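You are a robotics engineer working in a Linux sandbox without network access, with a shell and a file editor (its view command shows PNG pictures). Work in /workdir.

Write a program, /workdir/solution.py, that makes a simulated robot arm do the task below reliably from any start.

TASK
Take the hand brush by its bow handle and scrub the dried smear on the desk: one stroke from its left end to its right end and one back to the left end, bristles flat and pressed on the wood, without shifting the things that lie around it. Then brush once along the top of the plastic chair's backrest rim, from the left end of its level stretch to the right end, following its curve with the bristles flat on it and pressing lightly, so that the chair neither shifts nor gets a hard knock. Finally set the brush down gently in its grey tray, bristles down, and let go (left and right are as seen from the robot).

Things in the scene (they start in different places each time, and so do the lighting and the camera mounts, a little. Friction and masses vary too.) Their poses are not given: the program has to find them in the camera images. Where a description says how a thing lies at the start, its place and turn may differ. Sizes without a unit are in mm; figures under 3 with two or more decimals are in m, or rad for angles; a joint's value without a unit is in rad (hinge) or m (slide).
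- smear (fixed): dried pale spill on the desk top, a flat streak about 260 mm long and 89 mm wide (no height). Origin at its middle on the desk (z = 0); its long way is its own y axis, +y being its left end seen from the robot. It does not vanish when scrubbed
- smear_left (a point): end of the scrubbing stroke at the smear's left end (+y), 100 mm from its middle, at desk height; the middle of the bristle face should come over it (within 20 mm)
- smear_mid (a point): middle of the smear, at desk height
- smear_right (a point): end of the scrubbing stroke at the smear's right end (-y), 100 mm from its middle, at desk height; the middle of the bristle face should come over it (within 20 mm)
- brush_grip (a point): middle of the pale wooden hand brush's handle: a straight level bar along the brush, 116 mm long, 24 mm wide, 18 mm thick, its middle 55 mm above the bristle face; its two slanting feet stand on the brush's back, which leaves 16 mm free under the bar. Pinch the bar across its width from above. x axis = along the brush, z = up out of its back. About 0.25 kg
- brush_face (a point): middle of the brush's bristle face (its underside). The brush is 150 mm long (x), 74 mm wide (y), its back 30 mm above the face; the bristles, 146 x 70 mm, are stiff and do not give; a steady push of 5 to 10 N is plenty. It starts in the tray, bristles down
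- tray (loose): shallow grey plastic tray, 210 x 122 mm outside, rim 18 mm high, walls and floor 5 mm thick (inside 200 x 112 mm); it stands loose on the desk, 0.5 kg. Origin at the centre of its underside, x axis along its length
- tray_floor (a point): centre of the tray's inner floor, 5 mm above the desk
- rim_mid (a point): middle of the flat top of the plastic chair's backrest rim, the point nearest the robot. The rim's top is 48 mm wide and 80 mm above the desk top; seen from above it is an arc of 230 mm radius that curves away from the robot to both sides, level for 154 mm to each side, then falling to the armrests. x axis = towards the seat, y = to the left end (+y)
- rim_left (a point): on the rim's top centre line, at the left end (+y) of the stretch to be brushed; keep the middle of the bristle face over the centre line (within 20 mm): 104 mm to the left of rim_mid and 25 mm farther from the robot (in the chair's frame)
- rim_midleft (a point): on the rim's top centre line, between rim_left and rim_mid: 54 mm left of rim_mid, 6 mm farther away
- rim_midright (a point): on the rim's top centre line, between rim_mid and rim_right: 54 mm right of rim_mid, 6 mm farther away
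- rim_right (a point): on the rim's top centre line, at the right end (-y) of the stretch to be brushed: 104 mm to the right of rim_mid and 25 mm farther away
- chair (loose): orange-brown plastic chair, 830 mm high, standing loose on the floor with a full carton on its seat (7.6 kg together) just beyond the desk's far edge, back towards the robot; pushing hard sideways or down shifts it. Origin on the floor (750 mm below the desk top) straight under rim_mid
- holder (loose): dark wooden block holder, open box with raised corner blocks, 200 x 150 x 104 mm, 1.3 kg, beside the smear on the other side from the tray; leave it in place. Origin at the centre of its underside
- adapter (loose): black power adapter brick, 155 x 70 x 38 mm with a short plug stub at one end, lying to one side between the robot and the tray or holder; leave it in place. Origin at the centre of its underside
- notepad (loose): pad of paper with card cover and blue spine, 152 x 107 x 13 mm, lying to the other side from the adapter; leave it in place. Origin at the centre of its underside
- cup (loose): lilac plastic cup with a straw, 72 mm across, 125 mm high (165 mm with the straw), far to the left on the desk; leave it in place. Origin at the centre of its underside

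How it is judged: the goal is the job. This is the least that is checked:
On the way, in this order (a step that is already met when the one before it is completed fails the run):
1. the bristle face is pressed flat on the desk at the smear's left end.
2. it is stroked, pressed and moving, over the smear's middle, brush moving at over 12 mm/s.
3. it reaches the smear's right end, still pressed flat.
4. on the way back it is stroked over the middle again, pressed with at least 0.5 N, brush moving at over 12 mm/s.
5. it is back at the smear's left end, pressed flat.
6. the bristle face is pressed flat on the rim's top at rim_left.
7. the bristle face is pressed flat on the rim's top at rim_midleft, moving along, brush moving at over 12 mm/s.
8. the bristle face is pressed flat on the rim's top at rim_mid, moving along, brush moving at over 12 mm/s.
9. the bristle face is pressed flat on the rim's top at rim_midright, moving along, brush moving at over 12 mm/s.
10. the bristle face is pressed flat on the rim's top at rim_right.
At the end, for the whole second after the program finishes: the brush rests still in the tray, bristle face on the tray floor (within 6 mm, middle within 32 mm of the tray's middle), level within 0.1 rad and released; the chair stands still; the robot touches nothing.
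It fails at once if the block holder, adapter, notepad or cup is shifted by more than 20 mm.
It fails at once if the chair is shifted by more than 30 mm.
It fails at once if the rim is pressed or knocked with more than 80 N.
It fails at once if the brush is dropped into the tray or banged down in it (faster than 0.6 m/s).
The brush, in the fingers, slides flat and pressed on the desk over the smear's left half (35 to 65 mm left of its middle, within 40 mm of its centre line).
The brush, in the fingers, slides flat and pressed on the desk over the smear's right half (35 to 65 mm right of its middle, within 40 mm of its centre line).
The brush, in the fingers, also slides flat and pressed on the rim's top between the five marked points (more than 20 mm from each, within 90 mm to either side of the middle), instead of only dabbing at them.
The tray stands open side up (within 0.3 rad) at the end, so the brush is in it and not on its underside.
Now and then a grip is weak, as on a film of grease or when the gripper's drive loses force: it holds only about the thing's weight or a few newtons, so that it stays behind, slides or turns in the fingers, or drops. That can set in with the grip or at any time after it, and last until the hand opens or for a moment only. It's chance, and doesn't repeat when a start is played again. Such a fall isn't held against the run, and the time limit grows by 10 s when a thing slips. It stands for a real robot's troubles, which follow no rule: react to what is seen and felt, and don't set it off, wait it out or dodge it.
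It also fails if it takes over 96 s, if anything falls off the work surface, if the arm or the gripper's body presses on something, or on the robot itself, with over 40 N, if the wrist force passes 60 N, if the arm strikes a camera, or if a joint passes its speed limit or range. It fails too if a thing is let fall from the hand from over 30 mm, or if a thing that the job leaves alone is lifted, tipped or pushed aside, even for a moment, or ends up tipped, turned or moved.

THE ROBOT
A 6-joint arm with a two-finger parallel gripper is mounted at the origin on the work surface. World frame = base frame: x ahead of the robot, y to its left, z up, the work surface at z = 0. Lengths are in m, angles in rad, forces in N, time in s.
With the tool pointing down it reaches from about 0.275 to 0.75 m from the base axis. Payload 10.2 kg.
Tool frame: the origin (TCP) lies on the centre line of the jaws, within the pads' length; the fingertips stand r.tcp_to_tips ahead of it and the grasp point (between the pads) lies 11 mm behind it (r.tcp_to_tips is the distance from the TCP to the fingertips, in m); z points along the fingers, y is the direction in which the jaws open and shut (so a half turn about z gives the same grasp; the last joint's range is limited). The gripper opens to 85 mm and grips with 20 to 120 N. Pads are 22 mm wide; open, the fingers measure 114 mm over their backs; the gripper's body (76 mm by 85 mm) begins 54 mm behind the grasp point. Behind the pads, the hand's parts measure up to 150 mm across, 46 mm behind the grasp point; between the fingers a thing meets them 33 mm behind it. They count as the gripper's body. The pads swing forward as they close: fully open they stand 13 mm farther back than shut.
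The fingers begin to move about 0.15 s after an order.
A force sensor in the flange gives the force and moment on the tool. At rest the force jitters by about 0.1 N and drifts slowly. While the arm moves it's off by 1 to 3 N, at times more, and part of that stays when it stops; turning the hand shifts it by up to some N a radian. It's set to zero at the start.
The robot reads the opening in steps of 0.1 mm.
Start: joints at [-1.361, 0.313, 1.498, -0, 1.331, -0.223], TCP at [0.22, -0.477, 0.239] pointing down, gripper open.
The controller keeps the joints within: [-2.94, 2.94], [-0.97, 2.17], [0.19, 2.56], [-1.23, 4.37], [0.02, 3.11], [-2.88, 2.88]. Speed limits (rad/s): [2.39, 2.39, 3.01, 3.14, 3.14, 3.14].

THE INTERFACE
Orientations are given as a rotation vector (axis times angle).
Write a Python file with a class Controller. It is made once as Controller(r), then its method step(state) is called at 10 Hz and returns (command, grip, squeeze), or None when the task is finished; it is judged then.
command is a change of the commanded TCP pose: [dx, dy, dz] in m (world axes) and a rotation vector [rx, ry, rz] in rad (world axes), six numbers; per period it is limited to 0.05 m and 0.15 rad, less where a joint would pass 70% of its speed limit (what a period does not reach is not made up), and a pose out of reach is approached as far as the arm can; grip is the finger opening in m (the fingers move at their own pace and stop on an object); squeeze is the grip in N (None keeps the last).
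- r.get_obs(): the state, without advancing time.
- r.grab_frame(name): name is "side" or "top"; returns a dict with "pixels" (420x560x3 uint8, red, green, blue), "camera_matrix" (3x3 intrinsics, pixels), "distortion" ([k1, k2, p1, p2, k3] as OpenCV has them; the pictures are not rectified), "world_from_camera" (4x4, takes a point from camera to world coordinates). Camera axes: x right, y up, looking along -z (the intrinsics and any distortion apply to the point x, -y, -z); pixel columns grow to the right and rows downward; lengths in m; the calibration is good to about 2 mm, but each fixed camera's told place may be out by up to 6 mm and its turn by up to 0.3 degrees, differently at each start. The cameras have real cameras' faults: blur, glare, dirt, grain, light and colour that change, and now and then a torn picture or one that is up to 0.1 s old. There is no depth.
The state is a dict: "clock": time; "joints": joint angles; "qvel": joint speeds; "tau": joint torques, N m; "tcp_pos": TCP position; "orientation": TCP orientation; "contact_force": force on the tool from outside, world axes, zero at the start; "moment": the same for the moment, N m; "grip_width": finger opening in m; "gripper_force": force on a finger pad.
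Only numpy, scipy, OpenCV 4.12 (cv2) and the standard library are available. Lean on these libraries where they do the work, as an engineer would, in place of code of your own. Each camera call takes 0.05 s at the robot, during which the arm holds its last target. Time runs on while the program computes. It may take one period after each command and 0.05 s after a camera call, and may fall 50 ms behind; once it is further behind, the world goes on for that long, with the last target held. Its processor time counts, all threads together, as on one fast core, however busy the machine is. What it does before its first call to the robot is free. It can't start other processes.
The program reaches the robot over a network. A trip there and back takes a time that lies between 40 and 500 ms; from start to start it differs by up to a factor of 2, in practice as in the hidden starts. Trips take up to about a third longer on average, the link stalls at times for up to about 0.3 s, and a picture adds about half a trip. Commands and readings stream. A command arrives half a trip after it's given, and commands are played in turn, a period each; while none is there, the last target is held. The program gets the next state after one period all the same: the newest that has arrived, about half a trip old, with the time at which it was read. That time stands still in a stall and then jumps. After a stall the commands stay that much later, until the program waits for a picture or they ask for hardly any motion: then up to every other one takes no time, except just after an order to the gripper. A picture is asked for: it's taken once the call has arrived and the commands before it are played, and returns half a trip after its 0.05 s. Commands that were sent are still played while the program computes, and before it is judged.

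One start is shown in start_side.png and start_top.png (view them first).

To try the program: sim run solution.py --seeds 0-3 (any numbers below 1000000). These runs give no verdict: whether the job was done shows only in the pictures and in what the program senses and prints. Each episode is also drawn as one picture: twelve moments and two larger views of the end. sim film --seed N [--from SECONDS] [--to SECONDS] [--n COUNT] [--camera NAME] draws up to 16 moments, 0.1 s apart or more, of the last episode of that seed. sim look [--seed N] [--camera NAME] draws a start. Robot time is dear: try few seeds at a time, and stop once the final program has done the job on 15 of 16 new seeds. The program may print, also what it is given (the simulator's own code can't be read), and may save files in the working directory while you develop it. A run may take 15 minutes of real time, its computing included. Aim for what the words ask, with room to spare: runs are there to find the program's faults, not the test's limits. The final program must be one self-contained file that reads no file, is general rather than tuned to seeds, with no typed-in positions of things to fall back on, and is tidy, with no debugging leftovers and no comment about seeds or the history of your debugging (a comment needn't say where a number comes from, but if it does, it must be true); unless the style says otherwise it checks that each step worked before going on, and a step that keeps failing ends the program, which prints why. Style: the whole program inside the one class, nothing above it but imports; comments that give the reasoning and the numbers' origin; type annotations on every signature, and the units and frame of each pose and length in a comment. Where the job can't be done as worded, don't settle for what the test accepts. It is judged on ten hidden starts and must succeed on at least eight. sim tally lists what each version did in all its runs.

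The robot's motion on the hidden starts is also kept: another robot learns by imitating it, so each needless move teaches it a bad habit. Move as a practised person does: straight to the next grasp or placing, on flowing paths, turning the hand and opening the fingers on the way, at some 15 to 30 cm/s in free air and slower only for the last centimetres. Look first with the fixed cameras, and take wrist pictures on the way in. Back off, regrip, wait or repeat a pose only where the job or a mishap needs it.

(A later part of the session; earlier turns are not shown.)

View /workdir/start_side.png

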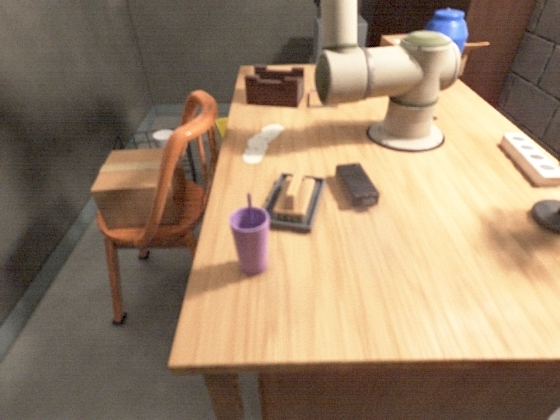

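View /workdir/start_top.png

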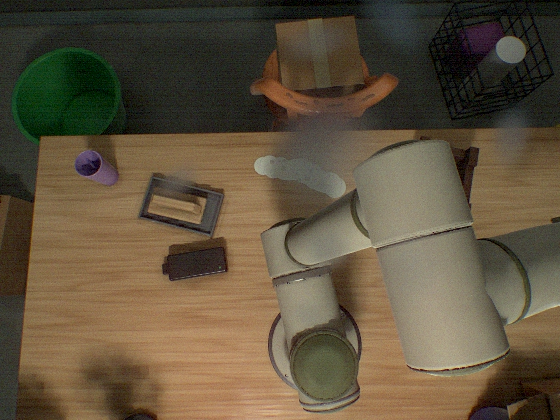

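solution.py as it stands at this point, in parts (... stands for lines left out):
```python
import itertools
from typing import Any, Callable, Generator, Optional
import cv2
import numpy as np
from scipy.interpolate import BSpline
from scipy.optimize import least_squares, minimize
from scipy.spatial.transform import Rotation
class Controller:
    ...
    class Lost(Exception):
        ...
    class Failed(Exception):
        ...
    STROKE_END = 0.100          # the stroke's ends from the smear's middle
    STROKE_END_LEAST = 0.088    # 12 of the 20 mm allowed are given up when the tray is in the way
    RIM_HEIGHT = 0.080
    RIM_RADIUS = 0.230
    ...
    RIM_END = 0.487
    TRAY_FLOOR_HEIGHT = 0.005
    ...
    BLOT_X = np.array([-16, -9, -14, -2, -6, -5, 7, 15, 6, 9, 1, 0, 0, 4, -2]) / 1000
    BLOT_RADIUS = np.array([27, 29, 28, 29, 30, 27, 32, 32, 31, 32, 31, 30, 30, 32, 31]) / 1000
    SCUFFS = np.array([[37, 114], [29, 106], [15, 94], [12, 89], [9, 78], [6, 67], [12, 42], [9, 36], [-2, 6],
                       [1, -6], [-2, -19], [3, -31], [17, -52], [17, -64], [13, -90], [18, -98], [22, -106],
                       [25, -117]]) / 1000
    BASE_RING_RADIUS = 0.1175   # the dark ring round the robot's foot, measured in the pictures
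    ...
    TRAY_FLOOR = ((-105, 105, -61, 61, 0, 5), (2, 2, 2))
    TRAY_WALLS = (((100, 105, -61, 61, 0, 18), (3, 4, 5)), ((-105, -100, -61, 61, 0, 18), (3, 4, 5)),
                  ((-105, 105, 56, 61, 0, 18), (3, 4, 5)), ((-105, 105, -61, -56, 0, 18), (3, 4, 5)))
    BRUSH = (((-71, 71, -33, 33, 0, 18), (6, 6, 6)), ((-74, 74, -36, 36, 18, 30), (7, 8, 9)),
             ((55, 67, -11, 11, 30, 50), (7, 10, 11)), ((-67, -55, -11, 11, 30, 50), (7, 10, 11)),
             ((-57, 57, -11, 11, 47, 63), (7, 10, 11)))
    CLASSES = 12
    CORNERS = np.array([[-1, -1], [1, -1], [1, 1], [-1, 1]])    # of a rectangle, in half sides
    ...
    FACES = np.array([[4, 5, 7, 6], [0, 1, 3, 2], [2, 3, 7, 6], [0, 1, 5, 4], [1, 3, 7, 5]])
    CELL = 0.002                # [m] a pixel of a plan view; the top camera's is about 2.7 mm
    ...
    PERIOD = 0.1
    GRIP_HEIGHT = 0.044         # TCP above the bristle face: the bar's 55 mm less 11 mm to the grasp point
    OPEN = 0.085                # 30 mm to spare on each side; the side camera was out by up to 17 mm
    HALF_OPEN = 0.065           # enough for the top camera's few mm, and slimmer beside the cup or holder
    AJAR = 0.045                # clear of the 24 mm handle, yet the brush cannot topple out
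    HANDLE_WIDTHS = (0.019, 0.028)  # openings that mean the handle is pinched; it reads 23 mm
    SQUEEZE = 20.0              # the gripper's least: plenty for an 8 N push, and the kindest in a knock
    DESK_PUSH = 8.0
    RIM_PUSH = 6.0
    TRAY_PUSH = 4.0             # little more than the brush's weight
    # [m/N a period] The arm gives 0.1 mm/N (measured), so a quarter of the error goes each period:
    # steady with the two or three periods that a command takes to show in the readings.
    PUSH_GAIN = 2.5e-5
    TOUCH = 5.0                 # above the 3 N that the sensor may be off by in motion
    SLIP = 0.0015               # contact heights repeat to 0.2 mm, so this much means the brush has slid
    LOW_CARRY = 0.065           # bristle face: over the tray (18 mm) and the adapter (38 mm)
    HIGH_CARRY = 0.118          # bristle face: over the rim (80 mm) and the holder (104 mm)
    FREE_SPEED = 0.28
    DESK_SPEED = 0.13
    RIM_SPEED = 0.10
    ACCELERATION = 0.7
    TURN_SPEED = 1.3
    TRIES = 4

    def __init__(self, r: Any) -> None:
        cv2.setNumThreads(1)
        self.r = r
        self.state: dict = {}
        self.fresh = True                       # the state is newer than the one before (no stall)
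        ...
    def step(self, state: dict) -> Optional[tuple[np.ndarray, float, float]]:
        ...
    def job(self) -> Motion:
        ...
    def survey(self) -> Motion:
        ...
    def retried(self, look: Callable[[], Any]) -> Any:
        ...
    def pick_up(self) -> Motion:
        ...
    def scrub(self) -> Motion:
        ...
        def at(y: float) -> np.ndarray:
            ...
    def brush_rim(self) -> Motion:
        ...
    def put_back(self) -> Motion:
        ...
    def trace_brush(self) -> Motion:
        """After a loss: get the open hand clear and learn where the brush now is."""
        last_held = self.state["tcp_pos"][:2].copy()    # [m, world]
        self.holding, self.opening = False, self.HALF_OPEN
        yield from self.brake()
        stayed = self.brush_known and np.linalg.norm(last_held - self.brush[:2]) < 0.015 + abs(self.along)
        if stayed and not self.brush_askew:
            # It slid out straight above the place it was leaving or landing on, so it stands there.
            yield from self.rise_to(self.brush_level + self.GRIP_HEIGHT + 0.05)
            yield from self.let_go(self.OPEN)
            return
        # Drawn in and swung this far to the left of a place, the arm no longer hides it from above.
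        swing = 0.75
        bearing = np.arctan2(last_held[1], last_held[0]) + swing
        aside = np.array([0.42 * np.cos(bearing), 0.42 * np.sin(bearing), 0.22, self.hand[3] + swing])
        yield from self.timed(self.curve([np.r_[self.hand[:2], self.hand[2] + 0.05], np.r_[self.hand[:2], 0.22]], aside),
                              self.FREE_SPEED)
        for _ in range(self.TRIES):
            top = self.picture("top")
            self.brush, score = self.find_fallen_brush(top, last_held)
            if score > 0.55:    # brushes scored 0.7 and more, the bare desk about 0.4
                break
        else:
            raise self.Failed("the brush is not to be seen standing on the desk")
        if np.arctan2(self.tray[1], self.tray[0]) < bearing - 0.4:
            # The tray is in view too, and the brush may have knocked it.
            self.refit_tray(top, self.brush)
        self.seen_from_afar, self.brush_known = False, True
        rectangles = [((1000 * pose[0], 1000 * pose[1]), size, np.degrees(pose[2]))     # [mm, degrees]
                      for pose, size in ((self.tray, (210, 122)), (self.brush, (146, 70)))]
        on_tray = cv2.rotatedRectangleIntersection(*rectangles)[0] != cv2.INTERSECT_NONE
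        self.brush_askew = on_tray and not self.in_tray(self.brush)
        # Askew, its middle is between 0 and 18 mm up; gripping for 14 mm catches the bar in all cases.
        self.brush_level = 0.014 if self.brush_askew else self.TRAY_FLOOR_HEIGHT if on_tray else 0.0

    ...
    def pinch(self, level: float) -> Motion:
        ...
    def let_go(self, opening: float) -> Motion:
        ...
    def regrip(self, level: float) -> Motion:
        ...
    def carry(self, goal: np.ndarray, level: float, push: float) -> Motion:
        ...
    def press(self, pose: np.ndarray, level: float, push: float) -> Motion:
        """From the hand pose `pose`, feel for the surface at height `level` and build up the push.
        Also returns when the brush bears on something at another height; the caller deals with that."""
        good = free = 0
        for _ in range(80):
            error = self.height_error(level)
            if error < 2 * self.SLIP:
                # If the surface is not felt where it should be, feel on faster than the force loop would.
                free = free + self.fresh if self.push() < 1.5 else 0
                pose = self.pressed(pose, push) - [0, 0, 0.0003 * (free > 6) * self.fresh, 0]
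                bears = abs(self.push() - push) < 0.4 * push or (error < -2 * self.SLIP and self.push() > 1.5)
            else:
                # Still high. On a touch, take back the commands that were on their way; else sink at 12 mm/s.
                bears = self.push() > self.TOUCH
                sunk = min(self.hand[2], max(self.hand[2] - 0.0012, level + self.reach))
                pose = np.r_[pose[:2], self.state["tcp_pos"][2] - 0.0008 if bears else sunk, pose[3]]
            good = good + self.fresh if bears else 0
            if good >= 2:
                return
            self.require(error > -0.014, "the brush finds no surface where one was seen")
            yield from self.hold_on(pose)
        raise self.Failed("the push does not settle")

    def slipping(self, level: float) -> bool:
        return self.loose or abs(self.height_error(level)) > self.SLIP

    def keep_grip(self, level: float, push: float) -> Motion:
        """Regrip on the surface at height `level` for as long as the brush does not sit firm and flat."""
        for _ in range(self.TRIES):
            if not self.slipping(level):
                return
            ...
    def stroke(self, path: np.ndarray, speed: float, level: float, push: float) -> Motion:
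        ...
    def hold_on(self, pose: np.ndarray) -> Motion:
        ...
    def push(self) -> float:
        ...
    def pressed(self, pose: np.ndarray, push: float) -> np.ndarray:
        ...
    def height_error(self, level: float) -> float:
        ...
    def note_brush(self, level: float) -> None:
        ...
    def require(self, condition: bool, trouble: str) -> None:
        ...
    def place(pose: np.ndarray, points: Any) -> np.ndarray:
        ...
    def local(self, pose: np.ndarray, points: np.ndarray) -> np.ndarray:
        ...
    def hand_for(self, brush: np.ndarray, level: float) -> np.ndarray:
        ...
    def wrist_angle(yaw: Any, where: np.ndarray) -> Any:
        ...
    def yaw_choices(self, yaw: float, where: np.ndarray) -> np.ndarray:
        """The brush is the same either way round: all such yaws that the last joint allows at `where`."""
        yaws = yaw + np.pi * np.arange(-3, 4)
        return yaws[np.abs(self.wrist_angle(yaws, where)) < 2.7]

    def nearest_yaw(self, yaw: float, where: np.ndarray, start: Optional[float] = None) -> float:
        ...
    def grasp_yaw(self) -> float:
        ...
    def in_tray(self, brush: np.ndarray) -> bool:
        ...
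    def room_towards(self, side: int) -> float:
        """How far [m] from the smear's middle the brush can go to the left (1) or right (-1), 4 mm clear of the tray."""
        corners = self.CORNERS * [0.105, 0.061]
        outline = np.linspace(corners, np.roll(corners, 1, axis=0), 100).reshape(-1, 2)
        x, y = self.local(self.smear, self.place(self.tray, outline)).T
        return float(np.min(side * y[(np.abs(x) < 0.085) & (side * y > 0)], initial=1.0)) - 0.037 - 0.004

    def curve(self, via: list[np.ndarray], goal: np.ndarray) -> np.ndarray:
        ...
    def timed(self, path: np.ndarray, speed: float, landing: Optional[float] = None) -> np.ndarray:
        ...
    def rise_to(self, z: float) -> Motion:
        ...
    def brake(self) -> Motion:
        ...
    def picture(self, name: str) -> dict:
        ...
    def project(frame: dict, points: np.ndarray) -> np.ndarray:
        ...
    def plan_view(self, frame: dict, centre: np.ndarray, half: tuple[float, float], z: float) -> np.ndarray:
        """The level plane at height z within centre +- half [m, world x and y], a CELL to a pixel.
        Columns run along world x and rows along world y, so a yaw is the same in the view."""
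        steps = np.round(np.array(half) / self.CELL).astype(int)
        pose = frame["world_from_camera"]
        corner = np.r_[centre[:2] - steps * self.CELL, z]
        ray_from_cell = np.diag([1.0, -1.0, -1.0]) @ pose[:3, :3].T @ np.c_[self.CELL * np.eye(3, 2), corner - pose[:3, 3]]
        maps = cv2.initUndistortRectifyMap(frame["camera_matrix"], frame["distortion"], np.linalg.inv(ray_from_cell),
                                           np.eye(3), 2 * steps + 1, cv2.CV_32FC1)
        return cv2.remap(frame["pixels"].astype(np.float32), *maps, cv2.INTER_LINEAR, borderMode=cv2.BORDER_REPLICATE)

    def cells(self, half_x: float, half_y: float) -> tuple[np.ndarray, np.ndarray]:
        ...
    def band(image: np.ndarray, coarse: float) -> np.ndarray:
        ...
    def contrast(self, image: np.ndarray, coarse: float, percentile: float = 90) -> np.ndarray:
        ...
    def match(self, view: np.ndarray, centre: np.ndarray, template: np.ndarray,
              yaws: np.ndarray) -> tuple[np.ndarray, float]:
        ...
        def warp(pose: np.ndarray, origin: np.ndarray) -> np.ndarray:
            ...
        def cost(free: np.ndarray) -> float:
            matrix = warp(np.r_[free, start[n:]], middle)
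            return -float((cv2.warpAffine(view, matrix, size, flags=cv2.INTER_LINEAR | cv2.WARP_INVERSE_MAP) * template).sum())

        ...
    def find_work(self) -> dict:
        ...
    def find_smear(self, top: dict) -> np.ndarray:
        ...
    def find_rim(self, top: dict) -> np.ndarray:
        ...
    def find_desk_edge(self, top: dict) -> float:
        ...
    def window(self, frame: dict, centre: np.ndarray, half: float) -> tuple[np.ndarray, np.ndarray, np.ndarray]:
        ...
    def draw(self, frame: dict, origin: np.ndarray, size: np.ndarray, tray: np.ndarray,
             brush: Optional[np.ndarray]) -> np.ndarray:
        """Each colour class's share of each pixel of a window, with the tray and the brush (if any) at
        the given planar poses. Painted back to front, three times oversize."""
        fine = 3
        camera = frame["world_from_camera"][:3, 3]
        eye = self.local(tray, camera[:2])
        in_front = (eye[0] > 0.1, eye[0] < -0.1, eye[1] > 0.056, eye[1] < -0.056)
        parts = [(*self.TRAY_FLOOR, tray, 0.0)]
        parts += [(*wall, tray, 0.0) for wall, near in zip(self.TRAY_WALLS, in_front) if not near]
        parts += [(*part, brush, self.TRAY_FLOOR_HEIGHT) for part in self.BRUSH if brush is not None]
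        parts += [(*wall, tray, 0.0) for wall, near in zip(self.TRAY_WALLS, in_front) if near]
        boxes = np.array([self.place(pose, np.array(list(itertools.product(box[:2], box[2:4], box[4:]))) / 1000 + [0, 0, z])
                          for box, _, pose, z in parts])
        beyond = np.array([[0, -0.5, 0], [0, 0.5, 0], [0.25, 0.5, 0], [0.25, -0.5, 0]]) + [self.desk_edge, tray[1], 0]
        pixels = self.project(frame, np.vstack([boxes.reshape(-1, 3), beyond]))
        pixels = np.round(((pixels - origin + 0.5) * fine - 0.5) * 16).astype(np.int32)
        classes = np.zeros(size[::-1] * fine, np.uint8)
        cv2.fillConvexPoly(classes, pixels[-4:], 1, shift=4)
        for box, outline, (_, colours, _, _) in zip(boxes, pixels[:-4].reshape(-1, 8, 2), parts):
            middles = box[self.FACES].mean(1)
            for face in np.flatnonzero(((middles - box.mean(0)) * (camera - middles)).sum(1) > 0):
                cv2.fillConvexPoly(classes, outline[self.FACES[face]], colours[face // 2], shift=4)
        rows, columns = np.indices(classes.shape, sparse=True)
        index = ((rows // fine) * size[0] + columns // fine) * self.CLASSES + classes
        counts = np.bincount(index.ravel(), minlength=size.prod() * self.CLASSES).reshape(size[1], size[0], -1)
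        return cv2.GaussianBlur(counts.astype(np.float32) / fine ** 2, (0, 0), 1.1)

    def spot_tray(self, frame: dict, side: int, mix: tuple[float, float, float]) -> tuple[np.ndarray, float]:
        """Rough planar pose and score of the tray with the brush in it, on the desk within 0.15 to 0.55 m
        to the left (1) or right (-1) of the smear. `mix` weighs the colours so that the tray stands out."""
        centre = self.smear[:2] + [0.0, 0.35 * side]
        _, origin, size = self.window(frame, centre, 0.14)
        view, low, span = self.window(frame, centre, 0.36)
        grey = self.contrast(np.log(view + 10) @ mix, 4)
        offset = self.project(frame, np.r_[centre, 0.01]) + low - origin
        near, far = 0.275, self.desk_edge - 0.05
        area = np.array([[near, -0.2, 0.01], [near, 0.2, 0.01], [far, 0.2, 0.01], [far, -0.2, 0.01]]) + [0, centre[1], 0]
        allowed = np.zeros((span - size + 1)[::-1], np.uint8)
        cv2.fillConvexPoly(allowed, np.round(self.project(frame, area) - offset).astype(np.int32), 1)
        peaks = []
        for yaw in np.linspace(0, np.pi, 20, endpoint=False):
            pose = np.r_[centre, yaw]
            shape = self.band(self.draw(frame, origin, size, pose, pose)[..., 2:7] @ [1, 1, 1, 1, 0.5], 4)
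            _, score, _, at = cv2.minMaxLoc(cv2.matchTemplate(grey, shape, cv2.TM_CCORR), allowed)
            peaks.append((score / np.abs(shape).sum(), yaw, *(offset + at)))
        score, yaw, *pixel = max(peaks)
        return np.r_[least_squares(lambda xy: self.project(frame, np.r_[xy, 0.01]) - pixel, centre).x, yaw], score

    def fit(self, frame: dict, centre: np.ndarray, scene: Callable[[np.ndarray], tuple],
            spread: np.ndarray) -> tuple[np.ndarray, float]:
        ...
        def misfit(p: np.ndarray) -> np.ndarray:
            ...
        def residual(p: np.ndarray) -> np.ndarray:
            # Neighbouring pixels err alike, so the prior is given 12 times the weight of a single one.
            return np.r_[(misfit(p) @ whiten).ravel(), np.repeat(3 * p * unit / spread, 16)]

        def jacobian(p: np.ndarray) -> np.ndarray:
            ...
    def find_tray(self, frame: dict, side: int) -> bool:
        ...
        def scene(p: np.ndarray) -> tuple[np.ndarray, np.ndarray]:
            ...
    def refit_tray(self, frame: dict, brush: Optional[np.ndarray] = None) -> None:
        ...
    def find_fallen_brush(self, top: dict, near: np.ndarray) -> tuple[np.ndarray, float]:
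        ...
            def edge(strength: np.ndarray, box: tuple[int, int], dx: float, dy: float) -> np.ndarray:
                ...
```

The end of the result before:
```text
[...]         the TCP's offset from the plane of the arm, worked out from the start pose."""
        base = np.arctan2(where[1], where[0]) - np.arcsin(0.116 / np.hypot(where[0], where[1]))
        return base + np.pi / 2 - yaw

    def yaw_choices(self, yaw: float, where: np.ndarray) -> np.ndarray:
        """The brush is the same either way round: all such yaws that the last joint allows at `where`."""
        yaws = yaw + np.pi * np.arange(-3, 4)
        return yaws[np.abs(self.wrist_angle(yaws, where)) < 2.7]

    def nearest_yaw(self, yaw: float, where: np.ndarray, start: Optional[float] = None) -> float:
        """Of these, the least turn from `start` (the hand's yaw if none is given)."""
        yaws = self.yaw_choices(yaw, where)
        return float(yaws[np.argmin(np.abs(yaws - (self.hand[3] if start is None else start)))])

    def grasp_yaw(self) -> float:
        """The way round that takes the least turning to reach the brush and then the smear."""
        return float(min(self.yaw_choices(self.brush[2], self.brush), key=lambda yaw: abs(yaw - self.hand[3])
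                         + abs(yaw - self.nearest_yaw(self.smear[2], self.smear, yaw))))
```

```bash
cd /workdir; python3 - <<'E'
s=open('solution.py').read()
def rep(a,b):
    global s
    assert s.count(a)==1,(s.count(a),a); s=s.replace(a,b)
rep('''all such yaws that the last joint allows at `where`."""''','''all such yaws that the last joint allows at `where`.
        Its range is 2.88 rad; the rest is kept for the way there."""''')
rep("where)) < 2.7]","where)) < 2.5]")
rep('''            if good >= 2:
                return
''','''            if good >= 2:
                off = np.linalg.norm(self.state["tcp_pos"][:2] - pose[:2])
                self.require(off < 0.008, "the arm has not come to where it was sent")
                return
''')
rep("if score > 0.55:    # brushes scored 0.7 and more, the bare desk about 0.4","if score > 0.6:     # true matches scored 0.7 and more")
rep('''        yield from self.timed(self.curve([np.r_[self.hand[:2], self.hand[2] + 0.05], np.r_[self.hand[:2], 0.22]], aside),
                              self.FREE_SPEED)
''','''        via = [self.hand[:3] + [0, 0, 0.04], np.r_[self.hand[:2], aside[2]]]
        yield from self.timed(self.curve(via, aside), self.FREE_SPEED)
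''')
rep('''"""How far [m] from the smear's middle the brush can go to the left (1) or right (-1), 4 mm clear of the tray."""''','''"""How far [m] the brush's middle can go from the smear's to the left (1) or right (-1) and stay
        4 mm clear of the tray. The brush reaches 37 mm ahead and, with a margin, 85 mm to each side."""''')
rep('''        ray_from_cell = np.diag([1.0, -1.0, -1.0]) @ pose[:3, :3].T @ np.c_[self.CELL * np.eye(3, 2), corner - pose[:3, 3]]
''','''        # Cell to camera ray is a homography, which OpenCV's undistortion map takes in place of a rotation.
        offset_from_cell = np.c_[self.CELL * np.eye(3, 2), corner - pose[:3, 3]]
        ray_from_cell = np.diag([1.0, -1.0, -1.0]) @ pose[:3, :3].T @ offset_from_cell
''')
rep('''            return -float((cv2.warpAffine(view, matrix, size, flags=cv2.INTER_LINEAR | cv2.WARP_INVERSE_MAP) * template).sum())
''','''            cut = cv2.warpAffine(view, matrix, size, flags=cv2.INTER_LINEAR | cv2.WARP_INVERSE_MAP)
            return -float((cut * template).sum())
''')
rep('''        boxes = np.array([self.place(pose, np.array(list(itertools.product(box[:2], box[2:4], box[4:]))) / 1000 + [0, 0, z])
                          for box, _, pose, z in parts])
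''','''        corners = np.array([list(itertools.product(box[:2], box[2:4], box[4:])) for box, *_ in parts]) / 1000
        boxes = np.array([self.place(pose, own + [0, 0, z]) for own, (_, _, pose, z) in zip(corners, parts)])
''')
rep('''        area = np.array([[near, -0.2, 0.01], [near, 0.2, 0.01], [far, 0.2, 0.01], [far, -0.2, 0.01]]) + [0, centre[1], 0]
''','''        area = np.c_[[near, near, far, far], centre[1] + np.array([-0.2, 0.2, 0.2, -0.2]), np.full(4, 0.01)]
''')
rep("        near, far = 0.275, self.desk_edge - 0.05\n","        near, far = 0.275, self.desk_edge - 0.05    # [m, world x] within the arm's reach and on the desk\n")
rep("    FREE_SPEED = 0.28\n","    FREE_SPEED = 0.28           # [m/s], as are the next two\n")
rep("    ACCELERATION = 0.7\n    TURN_SPEED = 1.3\n","    ACCELERATION = 0.7          # [m/s^2]\n    TURN_SPEED = 1.3            # [rad/s], well under the 70 % of 3.14 at which commands are cut\n")
rep("    def slipping(self, level: float) -> bool:\n",'''    def slipping(self, level: float) -> bool:
        """Whether the pads have given out or the brush, on a surface at height `level`, has slid in them."""
''')
rep("""            # Neighbouring pixels err alike, so the prior is given 12 times the weight of a single one.""","""            # Neighbouring pixels err alike, so the prior is weighted up. It is spread over 16 rows so that
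            # the robust loss does not take it for an outlier.""")
open('solution.py','w').write(s)
E
awk 'length>120' solution.py; sed -n '/def room_towards/,$p' solution.py; sim run solution.py --seeds 100-103
```

```text
    def room_towards(self, side: int) -> float:
        """How far [m] the brush's middle can go from the smear's to the left (1) or right (-1) and stay
        4 mm clear of the tray. The brush reaches 37 mm ahead and, with a margin, 85 mm to each side."""
        corners = self.CORNERS * [0.105, 0.061]
        outline = np.linspace(corners, np.roll(corners, 1, axis=0), 100).reshape(-1, 2)
        x, y = self.local(self.smear, self.place(self.tray, outline)).T
        return float(np.min(side * y[(np.abs(x) < 0.085) & (side * y > 0)], initial=1.0)) - 0.037 - 0.004

    def curve(self, via: list[np.ndarray], goal: np.ndarray) -> np.ndarray:
        """Hand poses from here to `goal`, cutting the corners at the world points `via`. The hand turns
        only as it travels sideways, so it goes into and out of the tray square."""
        points = np.array([self.hand[:3], *via, goal[:3]])
        knots = np.r_[0, 0, np.linspace(0, 1, len(points) - 1), 1, 1]
        path = BSpline(knots, points, 2)(np.linspace(0, 1, 300))
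        sideways = np.r_[0, np.cumsum(np.linalg.norm(np.diff(path[:, :2], axis=0), axis=1) + 1e-7)]
        share = (1 - np.cos(np.pi * sideways / sideways[-1])) / 2
        return np.c_[path, self.hand[3] + share * (goal[3] - self.hand[3])]

    def timed(self, path: np.ndarray, speed: float, landing: Optional[float] = None) -> np.ndarray:
        """One hand pose a period along `path`, from rest to rest within the speed and acceleration limits.
        With `landing` [m/s] the last 2 cm are slowed down from twice that speed to it."""
        # A turn counts as a distance, such that TURN_SPEED and FREE_SPEED take equally long.
        moves = np.diff(path, axis=0) * [1, 1, 1, self.FREE_SPEED / self.TURN_SPEED]
        lengths = np.linalg.norm(moves, axis=1) + 1e-9
        way = np.r_[0, np.cumsum(lengths)]
        bend = np.linalg.norm(np.diff(moves / lengths[:, None], axis=0), axis=1) / lengths[1:]
        limit = np.r_[0, np.minimum(speed, np.sqrt(1.5 * self.ACCELERATION / (bend + 1e-9))), 0]
        if landing:
            limit = np.minimum(limit, np.interp(way[-1] - way, [0, 0.02, 0.06], [landing, 2 * landing, speed]))
        speeds = np.sqrt(np.min(limit ** 2 + 2 * self.ACCELERATION * np.abs(way[:, None] - way), axis=1))
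        times = np.r_[0, np.cumsum(2 * lengths / (speeds[1:] + speeds[:-1]))]
        ticks = np.linspace(0, times[-1], int(np.ceil(times[-1] / self.PERIOD)) + 1)[1:]
        return np.array([np.interp(ticks, times, column) for column in path.T]).T

    def rise_to(self, z: float) -> Motion:
        """Straight up until the TCP is at height z [m], unless it is about there already."""
        if z > self.hand[2] + 0.005:
            yield from self.timed(np.linspace(self.hand, np.r_[self.hand[:2], z, self.hand[3]], 50), self.FREE_SPEED)

    def brake(self) -> Motion:
        """Ease out of the present motion, never downwards."""
        move = self.last_move.copy()
        move[2] = max(move[2], 0.0)
        for share in (0.6, 0.25):
            yield self.hand + share * move

    # ------------------------------------------------------------------ cameras

    def picture(self, name: str) -> dict:
        """A frame with the camera's mounting error taken out. The robot's foot stands at the origin, so
        the shift of its ring in the first picture is that error."""
        frame = dict(self.r.grab_frame(name))
        if name not in self.shifts:
            x, y = self.cells(0.14, 0.14)
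            ring = np.exp(-0.5 * ((np.hypot(x, y) - self.BASE_RING_RADIUS) / 0.003) ** 2)
            # The arcs of it [degrees] that the arm leaves in view at the start.
            arcs = ((40, 150), (-75, -42)) if name == "top" else ((-10, 170),)
            bearing = np.degrees(np.arctan2(y, x))
            in_view = np.any([(bearing > low) & (bearing < high) for low, high in arcs], axis=0)
            dark = -np.log(self.plan_view(frame, np.zeros(2), (0.17, 0.18), 0.003).mean(2) + 10)
            seen, score = self.match(self.contrast(dark, 3, 97), np.zeros(2), self.band(ring, 3) * in_view, np.zeros(1))
            told, found = self.project(frame, np.array([[0, 0, 0.003], [*seen[:2], 0.003]]))
            # The stated errors come to 5 pixels at most; more than that is a false match.
            self.shifts[name] = (found - told) * (score > 0.2 and np.abs(found - told).max() < 5)
        frame["camera_matrix"] = frame["camera_matrix"].copy()
        frame["camera_matrix"][:2, 2] += self.shifts[name]
        return frame

    @staticmethod
    def project(frame: dict, points: np.ndarray) -> np.ndarray:
        """World points (..., 3) [m] to pixels (..., 2), column first."""
        pose = frame["world_from_camera"]
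        seen = (points.reshape(-1, 3) - pose[:3, 3]) @ pose[:3, :3] * [1, -1, -1]
        pixels, _ = cv2.projectPoints(seen, np.zeros(3), np.zeros(3), frame["camera_matrix"], frame["distortion"])
        return pixels.reshape(points.shape[:-1] + (2,))

    def plan_view(self, frame: dict, centre: np.ndarray, half: tuple[float, float], z: float) -> np.ndarray:
        """The level plane at height z within centre +- half [m, world x and y], a CELL to a pixel.
        Columns run along world x and rows along world y, so a yaw is the same in the view."""
        steps = np.round(np.array(half) / self.CELL).astype(int)
        pose = frame["world_from_camera"]
        corner = np.r_[centre[:2] - steps * self.CELL, z]
        # Cell to camera ray is a homography, which OpenCV's undistortion map takes in place of a rotation.
        offset_from_cell = np.c_[self.CELL * np.eye(3, 2), corner - pose[:3, 3]]
        ray_from_cell = np.diag([1.0, -1.0, -1.0]) @ pose[:3, :3].T @ offset_from_cell
        maps = cv2.initUndistortRectifyMap(frame["camera_matrix"], frame["distortion"], np.linalg.inv(ray_from_cell),
                                           np.eye(3), 2 * steps + 1, cv2.CV_32FC1)
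        return cv2.remap(frame["pixels"].astype(np.float32), *maps, cv2.INTER_LINEAR, borderMode=cv2.BORDER_REPLICATE)

    def cells(self, half_x: float, half_y: float) -> tuple[np.ndarray, np.ndarray]:
        """x and y [m, a thing's own frame] of each pixel of a template that spans +-half_x, +-half_y."""
        nx, ny = round(half_x / self.CELL), round(half_y / self.CELL)
        return np.meshgrid(np.arange(-nx, nx + 1) * self.CELL, np.arange(-ny, ny + 1) * self.CELL)

    @staticmethod
    def band(image: np.ndarray, coarse: float) -> np.ndarray:
        """Band-pass: drops the grain below a pixel and the shading above `coarse` pixels."""
        image = image.astype(np.float32)
        return cv2.GaussianBlur(image, (0, 0), 1.0) - cv2.GaussianBlur(image, (0, 0), coarse)

    def contrast(self, image: np.ndarray, coarse: float, percentile: float = 90) -> np.ndarray:
        """The band-passed image squashed into -1..1, so that neither the light nor one glaring edge counts."""
        edges = self.band(image, coarse)
        return np.tanh(edges / (np.percentile(np.abs(edges), percentile) + 1e-6)).astype(np.float32)

    def match(self, view: np.ndarray, centre: np.ndarray, template: np.ndarray,
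              yaws: np.ndarray) -> tuple[np.ndarray, float]:
        """Planar pose of a template in a plan view about `centre` [m, world], and its score (1 at best).
        A single yaw is taken as known. A hidden part of the thing only lowers the score."""
        template = (template / np.abs(template).sum()).astype(np.float32)
        size = np.array(template.shape[::-1])
        middle = (np.array(view.shape[::-1]) - 1) / 2

        def warp(pose: np.ndarray, origin: np.ndarray) -> np.ndarray:
            """Template to image, for a pose [cells, cells, rad] about the pixel `origin`."""
            matrix = cv2.getRotationMatrix2D((size - 1) / 2, -np.degrees(pose[2]), 1.0)
            matrix[:, 2] += origin + pose[:2] - (size - 1) / 2
            return matrix

        side = int(np.hypot(*size)) | 1
        peaks = []
        for yaw in yaws:
            turned = cv2.warpAffine(template, warp(np.array([0, 0, yaw]), np.full(2, side // 2)), (side, side))
            _, score, _, at = cv2.minMaxLoc(cv2.filter2D(view, -1, turned, borderType=cv2.BORDER_CONSTANT))
            peaks.append((score, *(at - middle), yaw))
        start = np.array(max(peaks)[1:])
        n = 3 if len(yaws) > 1 else 2

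        def cost(free: np.ndarray) -> float:
            matrix = warp(np.r_[free, start[n:]], middle)
            cut = cv2.warpAffine(view, matrix, size, flags=cv2.INTER_LINEAR | cv2.WARP_INVERSE_MAP)
            return -float((cut * template).sum())

        simplex = start[:n] + np.vstack([np.zeros(n), np.diag([0.7, 0.7, 0.02][:n])])
        fit = minimize(cost, start[:n], method="Nelder-Mead", options={"initial_simplex": simplex, "xatol": 0.05})
        pose = np.r_[fit.x, start[n:]]
        return np.r_[centre[:2] + pose[:2] * self.CELL, pose[2]], -fit.fun

    # ------------------------------------------------------------------ finding the things

    def find_work(self) -> dict:
        """Place the smear, the rim and the desk's edge in a new top frame, which is returned."""
        self.shifts.clear()
        top = self.picture("top")
        self.smear = self.find_smear(top)
        self.rim = self.find_rim(top)
        self.desk_edge = self.find_desk_edge(top)
        return top

    def find_smear(self, top: dict) -> np.ndarray:
        """Planar pose of the smear, which is bluer than the wood in any light. Searched for over the
        arm's working range ahead."""
        x, y = self.cells(0.066, 0.152)
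        blots = zip(self.BLOT_X, np.linspace(0.105, -0.105, 15), self.BLOT_RADIUS)
        shape = np.any([np.hypot(x - bx, y - by) < radius for bx, by, radius in blots], axis=0)
        centre = np.array([0.45, 0.0])
        view = np.log(self.plan_view(top, centre, (0.16, 0.32), 0.0) + 10)
        pale = self.contrast(view[..., 2] - 0.7 * view[..., 0], 4)
        pose, score = self.match(pale, centre, self.band(shape, 4), np.arange(-0.7, 0.71, 0.07))
        self.require(score > 0.35, "the smear is not to be seen")   # true matches scored 0.55 and more
        return pose

    def find_rim(self, top: dict) -> np.ndarray:
        """Planar pose of rim_mid: the orange arc beyond the smear first, then the scuff marks on it."""
        x, y = self.cells(0.12, 0.23)
        outwards, along = np.hypot(x - self.RIM_RADIUS, y) - self.RIM_RADIUS, np.arctan2(y, self.RIM_RADIUS - x)
        # As the top camera sees it: with some of its near flank, and out to where it bends down.
        shape = (outwards > -0.022) & (outwards < 0.028) & (np.abs(along) < 0.865)
        centre = self.smear[:2] + [0.2, 0.0]
        view = self.plan_view(top, centre, (0.17, 0.38), self.RIM_HEIGHT)
        # Redder than floor and carton, and lighter than the slats below it.
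        orange = self.contrast(view @ [1.0, -0.2, -0.3], 5)
        rough, arc_score = self.match(orange, centre, self.band(shape, 5), np.arange(-0.4, 0.41, 0.05))
        scuffs = np.any([np.hypot(x - sx, y - sy) < 0.005 for sx, sy in self.SCUFFS], axis=0)
        # Red and green together, as red alone clips in strong light.
        dark = -np.log(self.plan_view(top, rough, (0.09, 0.18), self.RIM_HEIGHT)[..., :2].mean(2) + 10)
        fine, score = self.match(self.contrast(dark, 3, 70), rough, self.band(scuffs, 3) * (np.abs(outwards) < 0.018),
                                 rough[2] + np.arange(-0.12, 0.121, 0.03))
        if score > 0.35 and np.linalg.norm(fine[:2] - rough[:2]) < 0.025:
            return fine
        # The arc alone was out by up to 17 mm, mostly along itself, which will do when glare hides the marks.
        self.require(arc_score > 0.3, "the chair's rim is not to be seen")   # true matches scored 0.4 and more
        return rough

    def find_desk_edge(self, top: dict) -> float:
        """World x [m] at which the wood gives way to the grey floor, between smear and rim."""
        centre = (self.smear + self.rim) / 2
        view = self.plan_view(top, centre, (0.09, 0.55), 0.0)
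        fall = -np.gradient(np.median(view[..., 0] - view[..., 2], axis=0))
        return float(centre[0] + (np.argmax(fall) - len(fall) // 2) * self.CELL)

    def window(self, frame: dict, centre: np.ndarray, half: float) -> tuple[np.ndarray, np.ndarray, np.ndarray]:
        """The picture of centre +- half [m, world] up to the brush's height, its first pixel and its size."""
        box = self.project(frame, np.array(list(itertools.product(*(centre[:2, None] + [-half, half]), [0, 0.07]))))
        full = np.array(frame["pixels"].shape[1::-1])
        low = np.clip(box.min(0), 0, full - 8).astype(int)
        high = np.clip(box.max(0), low + 8, full).astype(int)
        return frame["pixels"][low[1]:high[1], low[0]:high[0]].astype(np.float32), low, high - low

    def draw(self, frame: dict, origin: np.ndarray, size: np.ndarray, tray: np.ndarray,
             brush: Optional[np.ndarray]) -> np.ndarray:
        """Each colour class's share of each pixel of a window, with the tray and the brush (if any) at
        the given planar poses. Painted back to front, three times oversize."""
        fine = 3
        camera = frame["world_from_camera"][:3, 3]
        eye = self.local(tray, camera[:2])
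        in_front = (eye[0] > 0.1, eye[0] < -0.1, eye[1] > 0.056, eye[1] < -0.056)
        parts = [(*self.TRAY_FLOOR, tray, 0.0)]
        parts += [(*wall, tray, 0.0) for wall, near in zip(self.TRAY_WALLS, in_front) if not near]
        parts += [(*part, brush, self.TRAY_FLOOR_HEIGHT) for part in self.BRUSH if brush is not None]
        parts += [(*wall, tray, 0.0) for wall, near in zip(self.TRAY_WALLS, in_front) if near]
        corners = np.array([list(itertools.product(box[:2], box[2:4], box[4:])) for box, *_ in parts]) / 1000
        boxes = np.array([self.place(pose, own + [0, 0, z]) for own, (_, _, pose, z) in zip(corners, parts)])
        beyond = np.array([[0, -0.5, 0], [0, 0.5, 0], [0.25, 0.5, 0], [0.25, -0.5, 0]]) + [self.desk_edge, tray[1], 0]
        pixels = self.project(frame, np.vstack([boxes.reshape(-1, 3), beyond]))
        pixels = np.round(((pixels - origin + 0.5) * fine - 0.5) * 16).astype(np.int32)
        classes = np.zeros(size[::-1] * fine, np.uint8)
        cv2.fillConvexPoly(classes, pixels[-4:], 1, shift=4)
        for box, outline, (_, colours, _, _) in zip(boxes, pixels[:-4].reshape(-1, 8, 2), parts):
            middles = box[self.FACES].mean(1)
            for face in np.flatnonzero(((middles - box.mean(0)) * (camera - middles)).sum(1) > 0):
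                cv2.fillConvexPoly(classes, outline[self.FACES[face]], colours[face // 2], shift=4)
        rows, columns = np.indices(classes.shape, sparse=True)
        index = ((rows // fine) * size[0] + columns // fine) * self.CLASSES + classes
        counts = np.bincount(index.ravel(), minlength=size.prod() * self.CLASSES).reshape(size[1], size[0], -1)
        return cv2.GaussianBlur(counts.astype(np.float32) / fine ** 2, (0, 0), 1.1)

    def spot_tray(self, frame: dict, side: int, mix: tuple[float, float, float]) -> tuple[np.ndarray, float]:
        """Rough planar pose and score of the tray with the brush in it, on the desk within 0.15 to 0.55 m
        to the left (1) or right (-1) of the smear. `mix` weighs the colours so that the tray stands out."""
        centre = self.smear[:2] + [0.0, 0.35 * side]
        _, origin, size = self.window(frame, centre, 0.14)
        view, low, span = self.window(frame, centre, 0.36)
        grey = self.contrast(np.log(view + 10) @ mix, 4)
        offset = self.project(frame, np.r_[centre, 0.01]) + low - origin
        near, far = 0.275, self.desk_edge - 0.05    # [m, world x] within the arm's reach and on the desk
        area = np.c_[[near, near, far, far], centre[1] + np.array([-0.2, 0.2, 0.2, -0.2]), np.full(4, 0.01)]
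        allowed = np.zeros((span - size + 1)[::-1], np.uint8)
        cv2.fillConvexPoly(allowed, np.round(self.project(frame, area) - offset).astype(np.int32), 1)
        peaks = []
        for yaw in np.linspace(0, np.pi, 20, endpoint=False):
            pose = np.r_[centre, yaw]
            shape = self.band(self.draw(frame, origin, size, pose, pose)[..., 2:7] @ [1, 1, 1, 1, 0.5], 4)
            _, score, _, at = cv2.minMaxLoc(cv2.matchTemplate(grey, shape, cv2.TM_CCORR), allowed)
            peaks.append((score / np.abs(shape).sum(), yaw, *(offset + at)))
        score, yaw, *pixel = max(peaks)
        return np.r_[least_squares(lambda xy: self.project(frame, np.r_[xy, 0.01]) - pixel, centre).x, yaw], score

    def fit(self, frame: dict, centre: np.ndarray, scene: Callable[[np.ndarray], tuple],
            spread: np.ndarray) -> tuple[np.ndarray, float]:
        """Fit `draw` to the picture about `centre` [m, world]. `scene` turns the unknowns, triples of
        (m, m, rad) that lie about `spread` from zero, into its arguments. Also returns the share of
        the colours' variance that the drawing explains.

        The classes' colours are solved for at every step, so the light does not matter. Shadows are not
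        drawn; whitening the misfit makes them count for little beside differences of hue.
        """
        view, origin, size = self.window(frame, centre, 0.15)
        view = cv2.GaussianBlur(view, (0, 0), 0.6)
        unit = np.resize([0.003, 0.003, 0.04], len(spread))   # each moves an edge by about a pixel
        p = np.zeros(len(spread))

        def misfit(p: np.ndarray) -> np.ndarray:
            shares = self.draw(frame, origin, size, *scene(p * unit))[mask]
            colours = np.linalg.solve(shares.T @ shares + 1e-3 * np.eye(self.CLASSES), shares.T @ view[mask])
            return view[mask] - shares @ colours

        def residual(p: np.ndarray) -> np.ndarray:
            # Neighbouring pixels err alike, so the prior is weighted up. It is spread over 16 rows so that
            # the robust loss does not take it for an outlier.
            return np.r_[(misfit(p) @ whiten).ravel(), np.repeat(3 * p * unit / spread, 16)]

        def jacobian(p: np.ndarray) -> np.ndarray:
            return np.array([residual(p + half) - residual(p - half) for half in np.eye(len(p)) / 2]).T

        for _ in range(2):
            things = self.draw(frame, origin, size, *scene(p * unit))[..., 2:].sum(2) > 0.5
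            mask = cv2.dilate(things.astype(np.uint8), np.ones((9, 9))) > 0
            whiten = np.linalg.cholesky(np.linalg.inv(np.cov(misfit(p).T) + 4 * np.eye(3)))
            p = least_squares(residual, p, jacobian, loss="soft_l1", max_nfev=6, ftol=1e-3, x_scale=3).x
        return p * unit, float(1 - misfit(p).var(0).sum() / view[mask].var(0).sum())

    def find_tray(self, frame: dict, side: int) -> bool:
        """Place the tray and the brush in it, if they are clearly seen to the left (1) or right (-1) of the smear."""
        # The tray is darker and bluer than wood. True matches scored 0.3 (washed out) to 0.7, false ones
        # up to 0.3; so a low score counts only if darkness alone leads to the same pose.
        rough, score = self.spot_tray(frame, side, (-1.0, 0.0, 0.5))
        if score < 0.28:
            return False
        if score < 0.36:
            gap = self.spot_tray(frame, side, (-0.5, -0.5, 0.0))[0] - rough
            if np.linalg.norm(gap[:2]) > 0.02 or abs(np.sin(gap[2])) > 0.2:
                return False

        def scene(p: np.ndarray) -> tuple[np.ndarray, np.ndarray]:
            tray = rough + p[:3]
            return tray, np.r_[self.place(tray, p[3:5]), tray[2] + p[5]]

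        # In top pictures the brush lay some 5 mm and 0.04 rad off the tray's pose, which steadies a fit from afar.
        p, explained = self.fit(frame, rough, scene, np.array([1.0, 1.0, 10.0, 0.005, 0.004, 0.04]))
        self.tray, self.brush = scene(p)
        return explained > 0.3

    def refit_tray(self, frame: dict, brush: Optional[np.ndarray] = None) -> None:
        """Correct the tray's pose from a new frame, which may show the brush at a known planar pose.
        If the picture is unclear the old pose stands; the touch on the tray's floor is the last check."""
        p, explained = self.fit(frame, self.tray, lambda p: (self.tray + p, brush), np.array([1.0, 1.0, 10.0]))
        if explained > 0.3:
            self.tray = self.tray + p

    def find_fallen_brush(self, top: dict, near: np.ndarray) -> tuple[np.ndarray, float]:
        """Planar pose and score of the brush standing within 0.13 m of the world point `near`.

        On the desk it has the wood's own colour, so it is found by the straight edges of its back and
        its bar, whether they are lighter or darker than what lies beside them.
        """
        view = cv2.GaussianBlur(np.log(self.plan_view(top, near, (0.24, 0.24), 0.03) + 10), (0, 0), 0.8)
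        size = len(view)
        x, y = self.cells(0.24, 0.24)
        # The brush is wooden: of the desk's hue, not grey like the tray, and not dark like the adapter.
        hue, light = view[..., 0] - view[..., 2], cv2.blur(view[..., 0], (5, 5))
        wooden = (cv2.blur(hue, (5, 5)) > 0.6 * np.median(hue)) & (light > np.median(light) - 0.9)
        # The bar's top is 34 mm above the back, so it shows this far off, away from the camera.
        camera = top["world_from_camera"][:3, 3]
        parallax = (near - camera[:2]) * 0.034 / (camera[2] - 0.064)
        grain = np.median(np.abs(cv2.blur(cv2.Sobel(view[..., 0], -1, 1, 0), (1, 15))))
        peaks = []
        for yaw in np.linspace(0, np.pi, 48, endpoint=False):
            matrix = cv2.getRotationMatrix2D((size // 2, size // 2), np.degrees(yaw), 1.0)
            turned = cv2.warpAffine(view, matrix, (size, size), borderMode=cv2.BORDER_REPLICATE)
            sides = np.tanh(np.abs(cv2.blur(cv2.Sobel(turned, -1, 0, 1), (15, 1))).mean(2) / (6 * grain))
            ends = np.tanh(np.abs(cv2.blur(cv2.Sobel(turned, -1, 1, 0), (1, 9))).mean(2) / (6 * grain))
            bx, by = self.local(np.array([0.0, 0.0, yaw]), parallax)

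            def edge(strength: np.ndarray, box: tuple[int, int], dx: float, dy: float) -> np.ndarray:
                """Mean strength over a box [cells] that lies dx, dy [m] from each place, in the brush's frame."""
                shift = np.array([[1, 0, -dx / self.CELL], [0, 1, -dy / self.CELL]])
                return cv2.warpAffine(cv2.blur(strength, box), shift, (size, size))

            edges = [e for s in (-1, 1) for e in (edge(sides, (61, 1), 0, s * 0.037), edge(ends, (1, 27), s * 0.075, 0),
                                                  edge(sides, (45, 1), bx, by + s * 0.012))]
            filled = cv2.blur(cv2.warpAffine(wooden.astype(np.float32), matrix, (size, size)), (69, 31))
            scores = np.prod(edges, axis=0) ** (1 / 6) * filled * (np.hypot(x, y) < 0.13)
            at = np.unravel_index(np.argmax(scores), scores.shape)
            peaks.append((scores[at], *self.place(np.r_[near, yaw], [x[at], y[at]]), yaw))
        score, *pose = max(peaks)
        return np.array(pose), float(score)
seed 100: ran (24.72 s, 0.38 s of it while the program computed)
  peaks (forces smoothed over 0.04 s; joint_speed as a share of its limit): {'wrist_N': 9.7, 'joint_speed': 0.4}
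  printed:
    Done: smear scrubbed, rim brushed, brush in its tray.
seed 101: ran (29.16 s, 0.46 s of it while the program computed)
  peaks (forces smoothed over 0.04 s; joint_speed as a share of its limit): {'wrist_N': 14.05, 'joint_speed': 0.44}
  printed:
    While trying to scrub the smear: the brush slipped out of the fingers.
    Done: smear scrubbed, rim brushed, brush in its tray.
seed 102: ran (24.78 s, 0.45 s of it while the program computed)
  peaks (forces smoothed over 0.04 s; joint_speed as a share of its limit): {'wrist_N': 12.85, 'joint_speed': 0.35}
  printed:
    Done: smear scrubbed, rim brushed, brush in its tray.
seed 103: ran (27.86 s, 0.4 s of it while the program computed)
  peaks (forces smoothed over 0.04 s; joint_speed as a share of its limit): {'wrist_N': 11.66, 'joint_speed': 0.29}
  printed:
    While trying to scrub the smear: the brush slipped out of the fingers.
    Done: smear scrubbed, rim brushed, brush in its tray.
seed 100 drawn, picture: /workdir/pics/film_72_100.png
seed 101 drawn, picture: /workdir/pics/film_72_101.png
seed 102 drawn, picture: /workdir/pics/film_72_102.png
seed 103 drawn, picture: /workdir/pics/film_72_103.png
4 run
```

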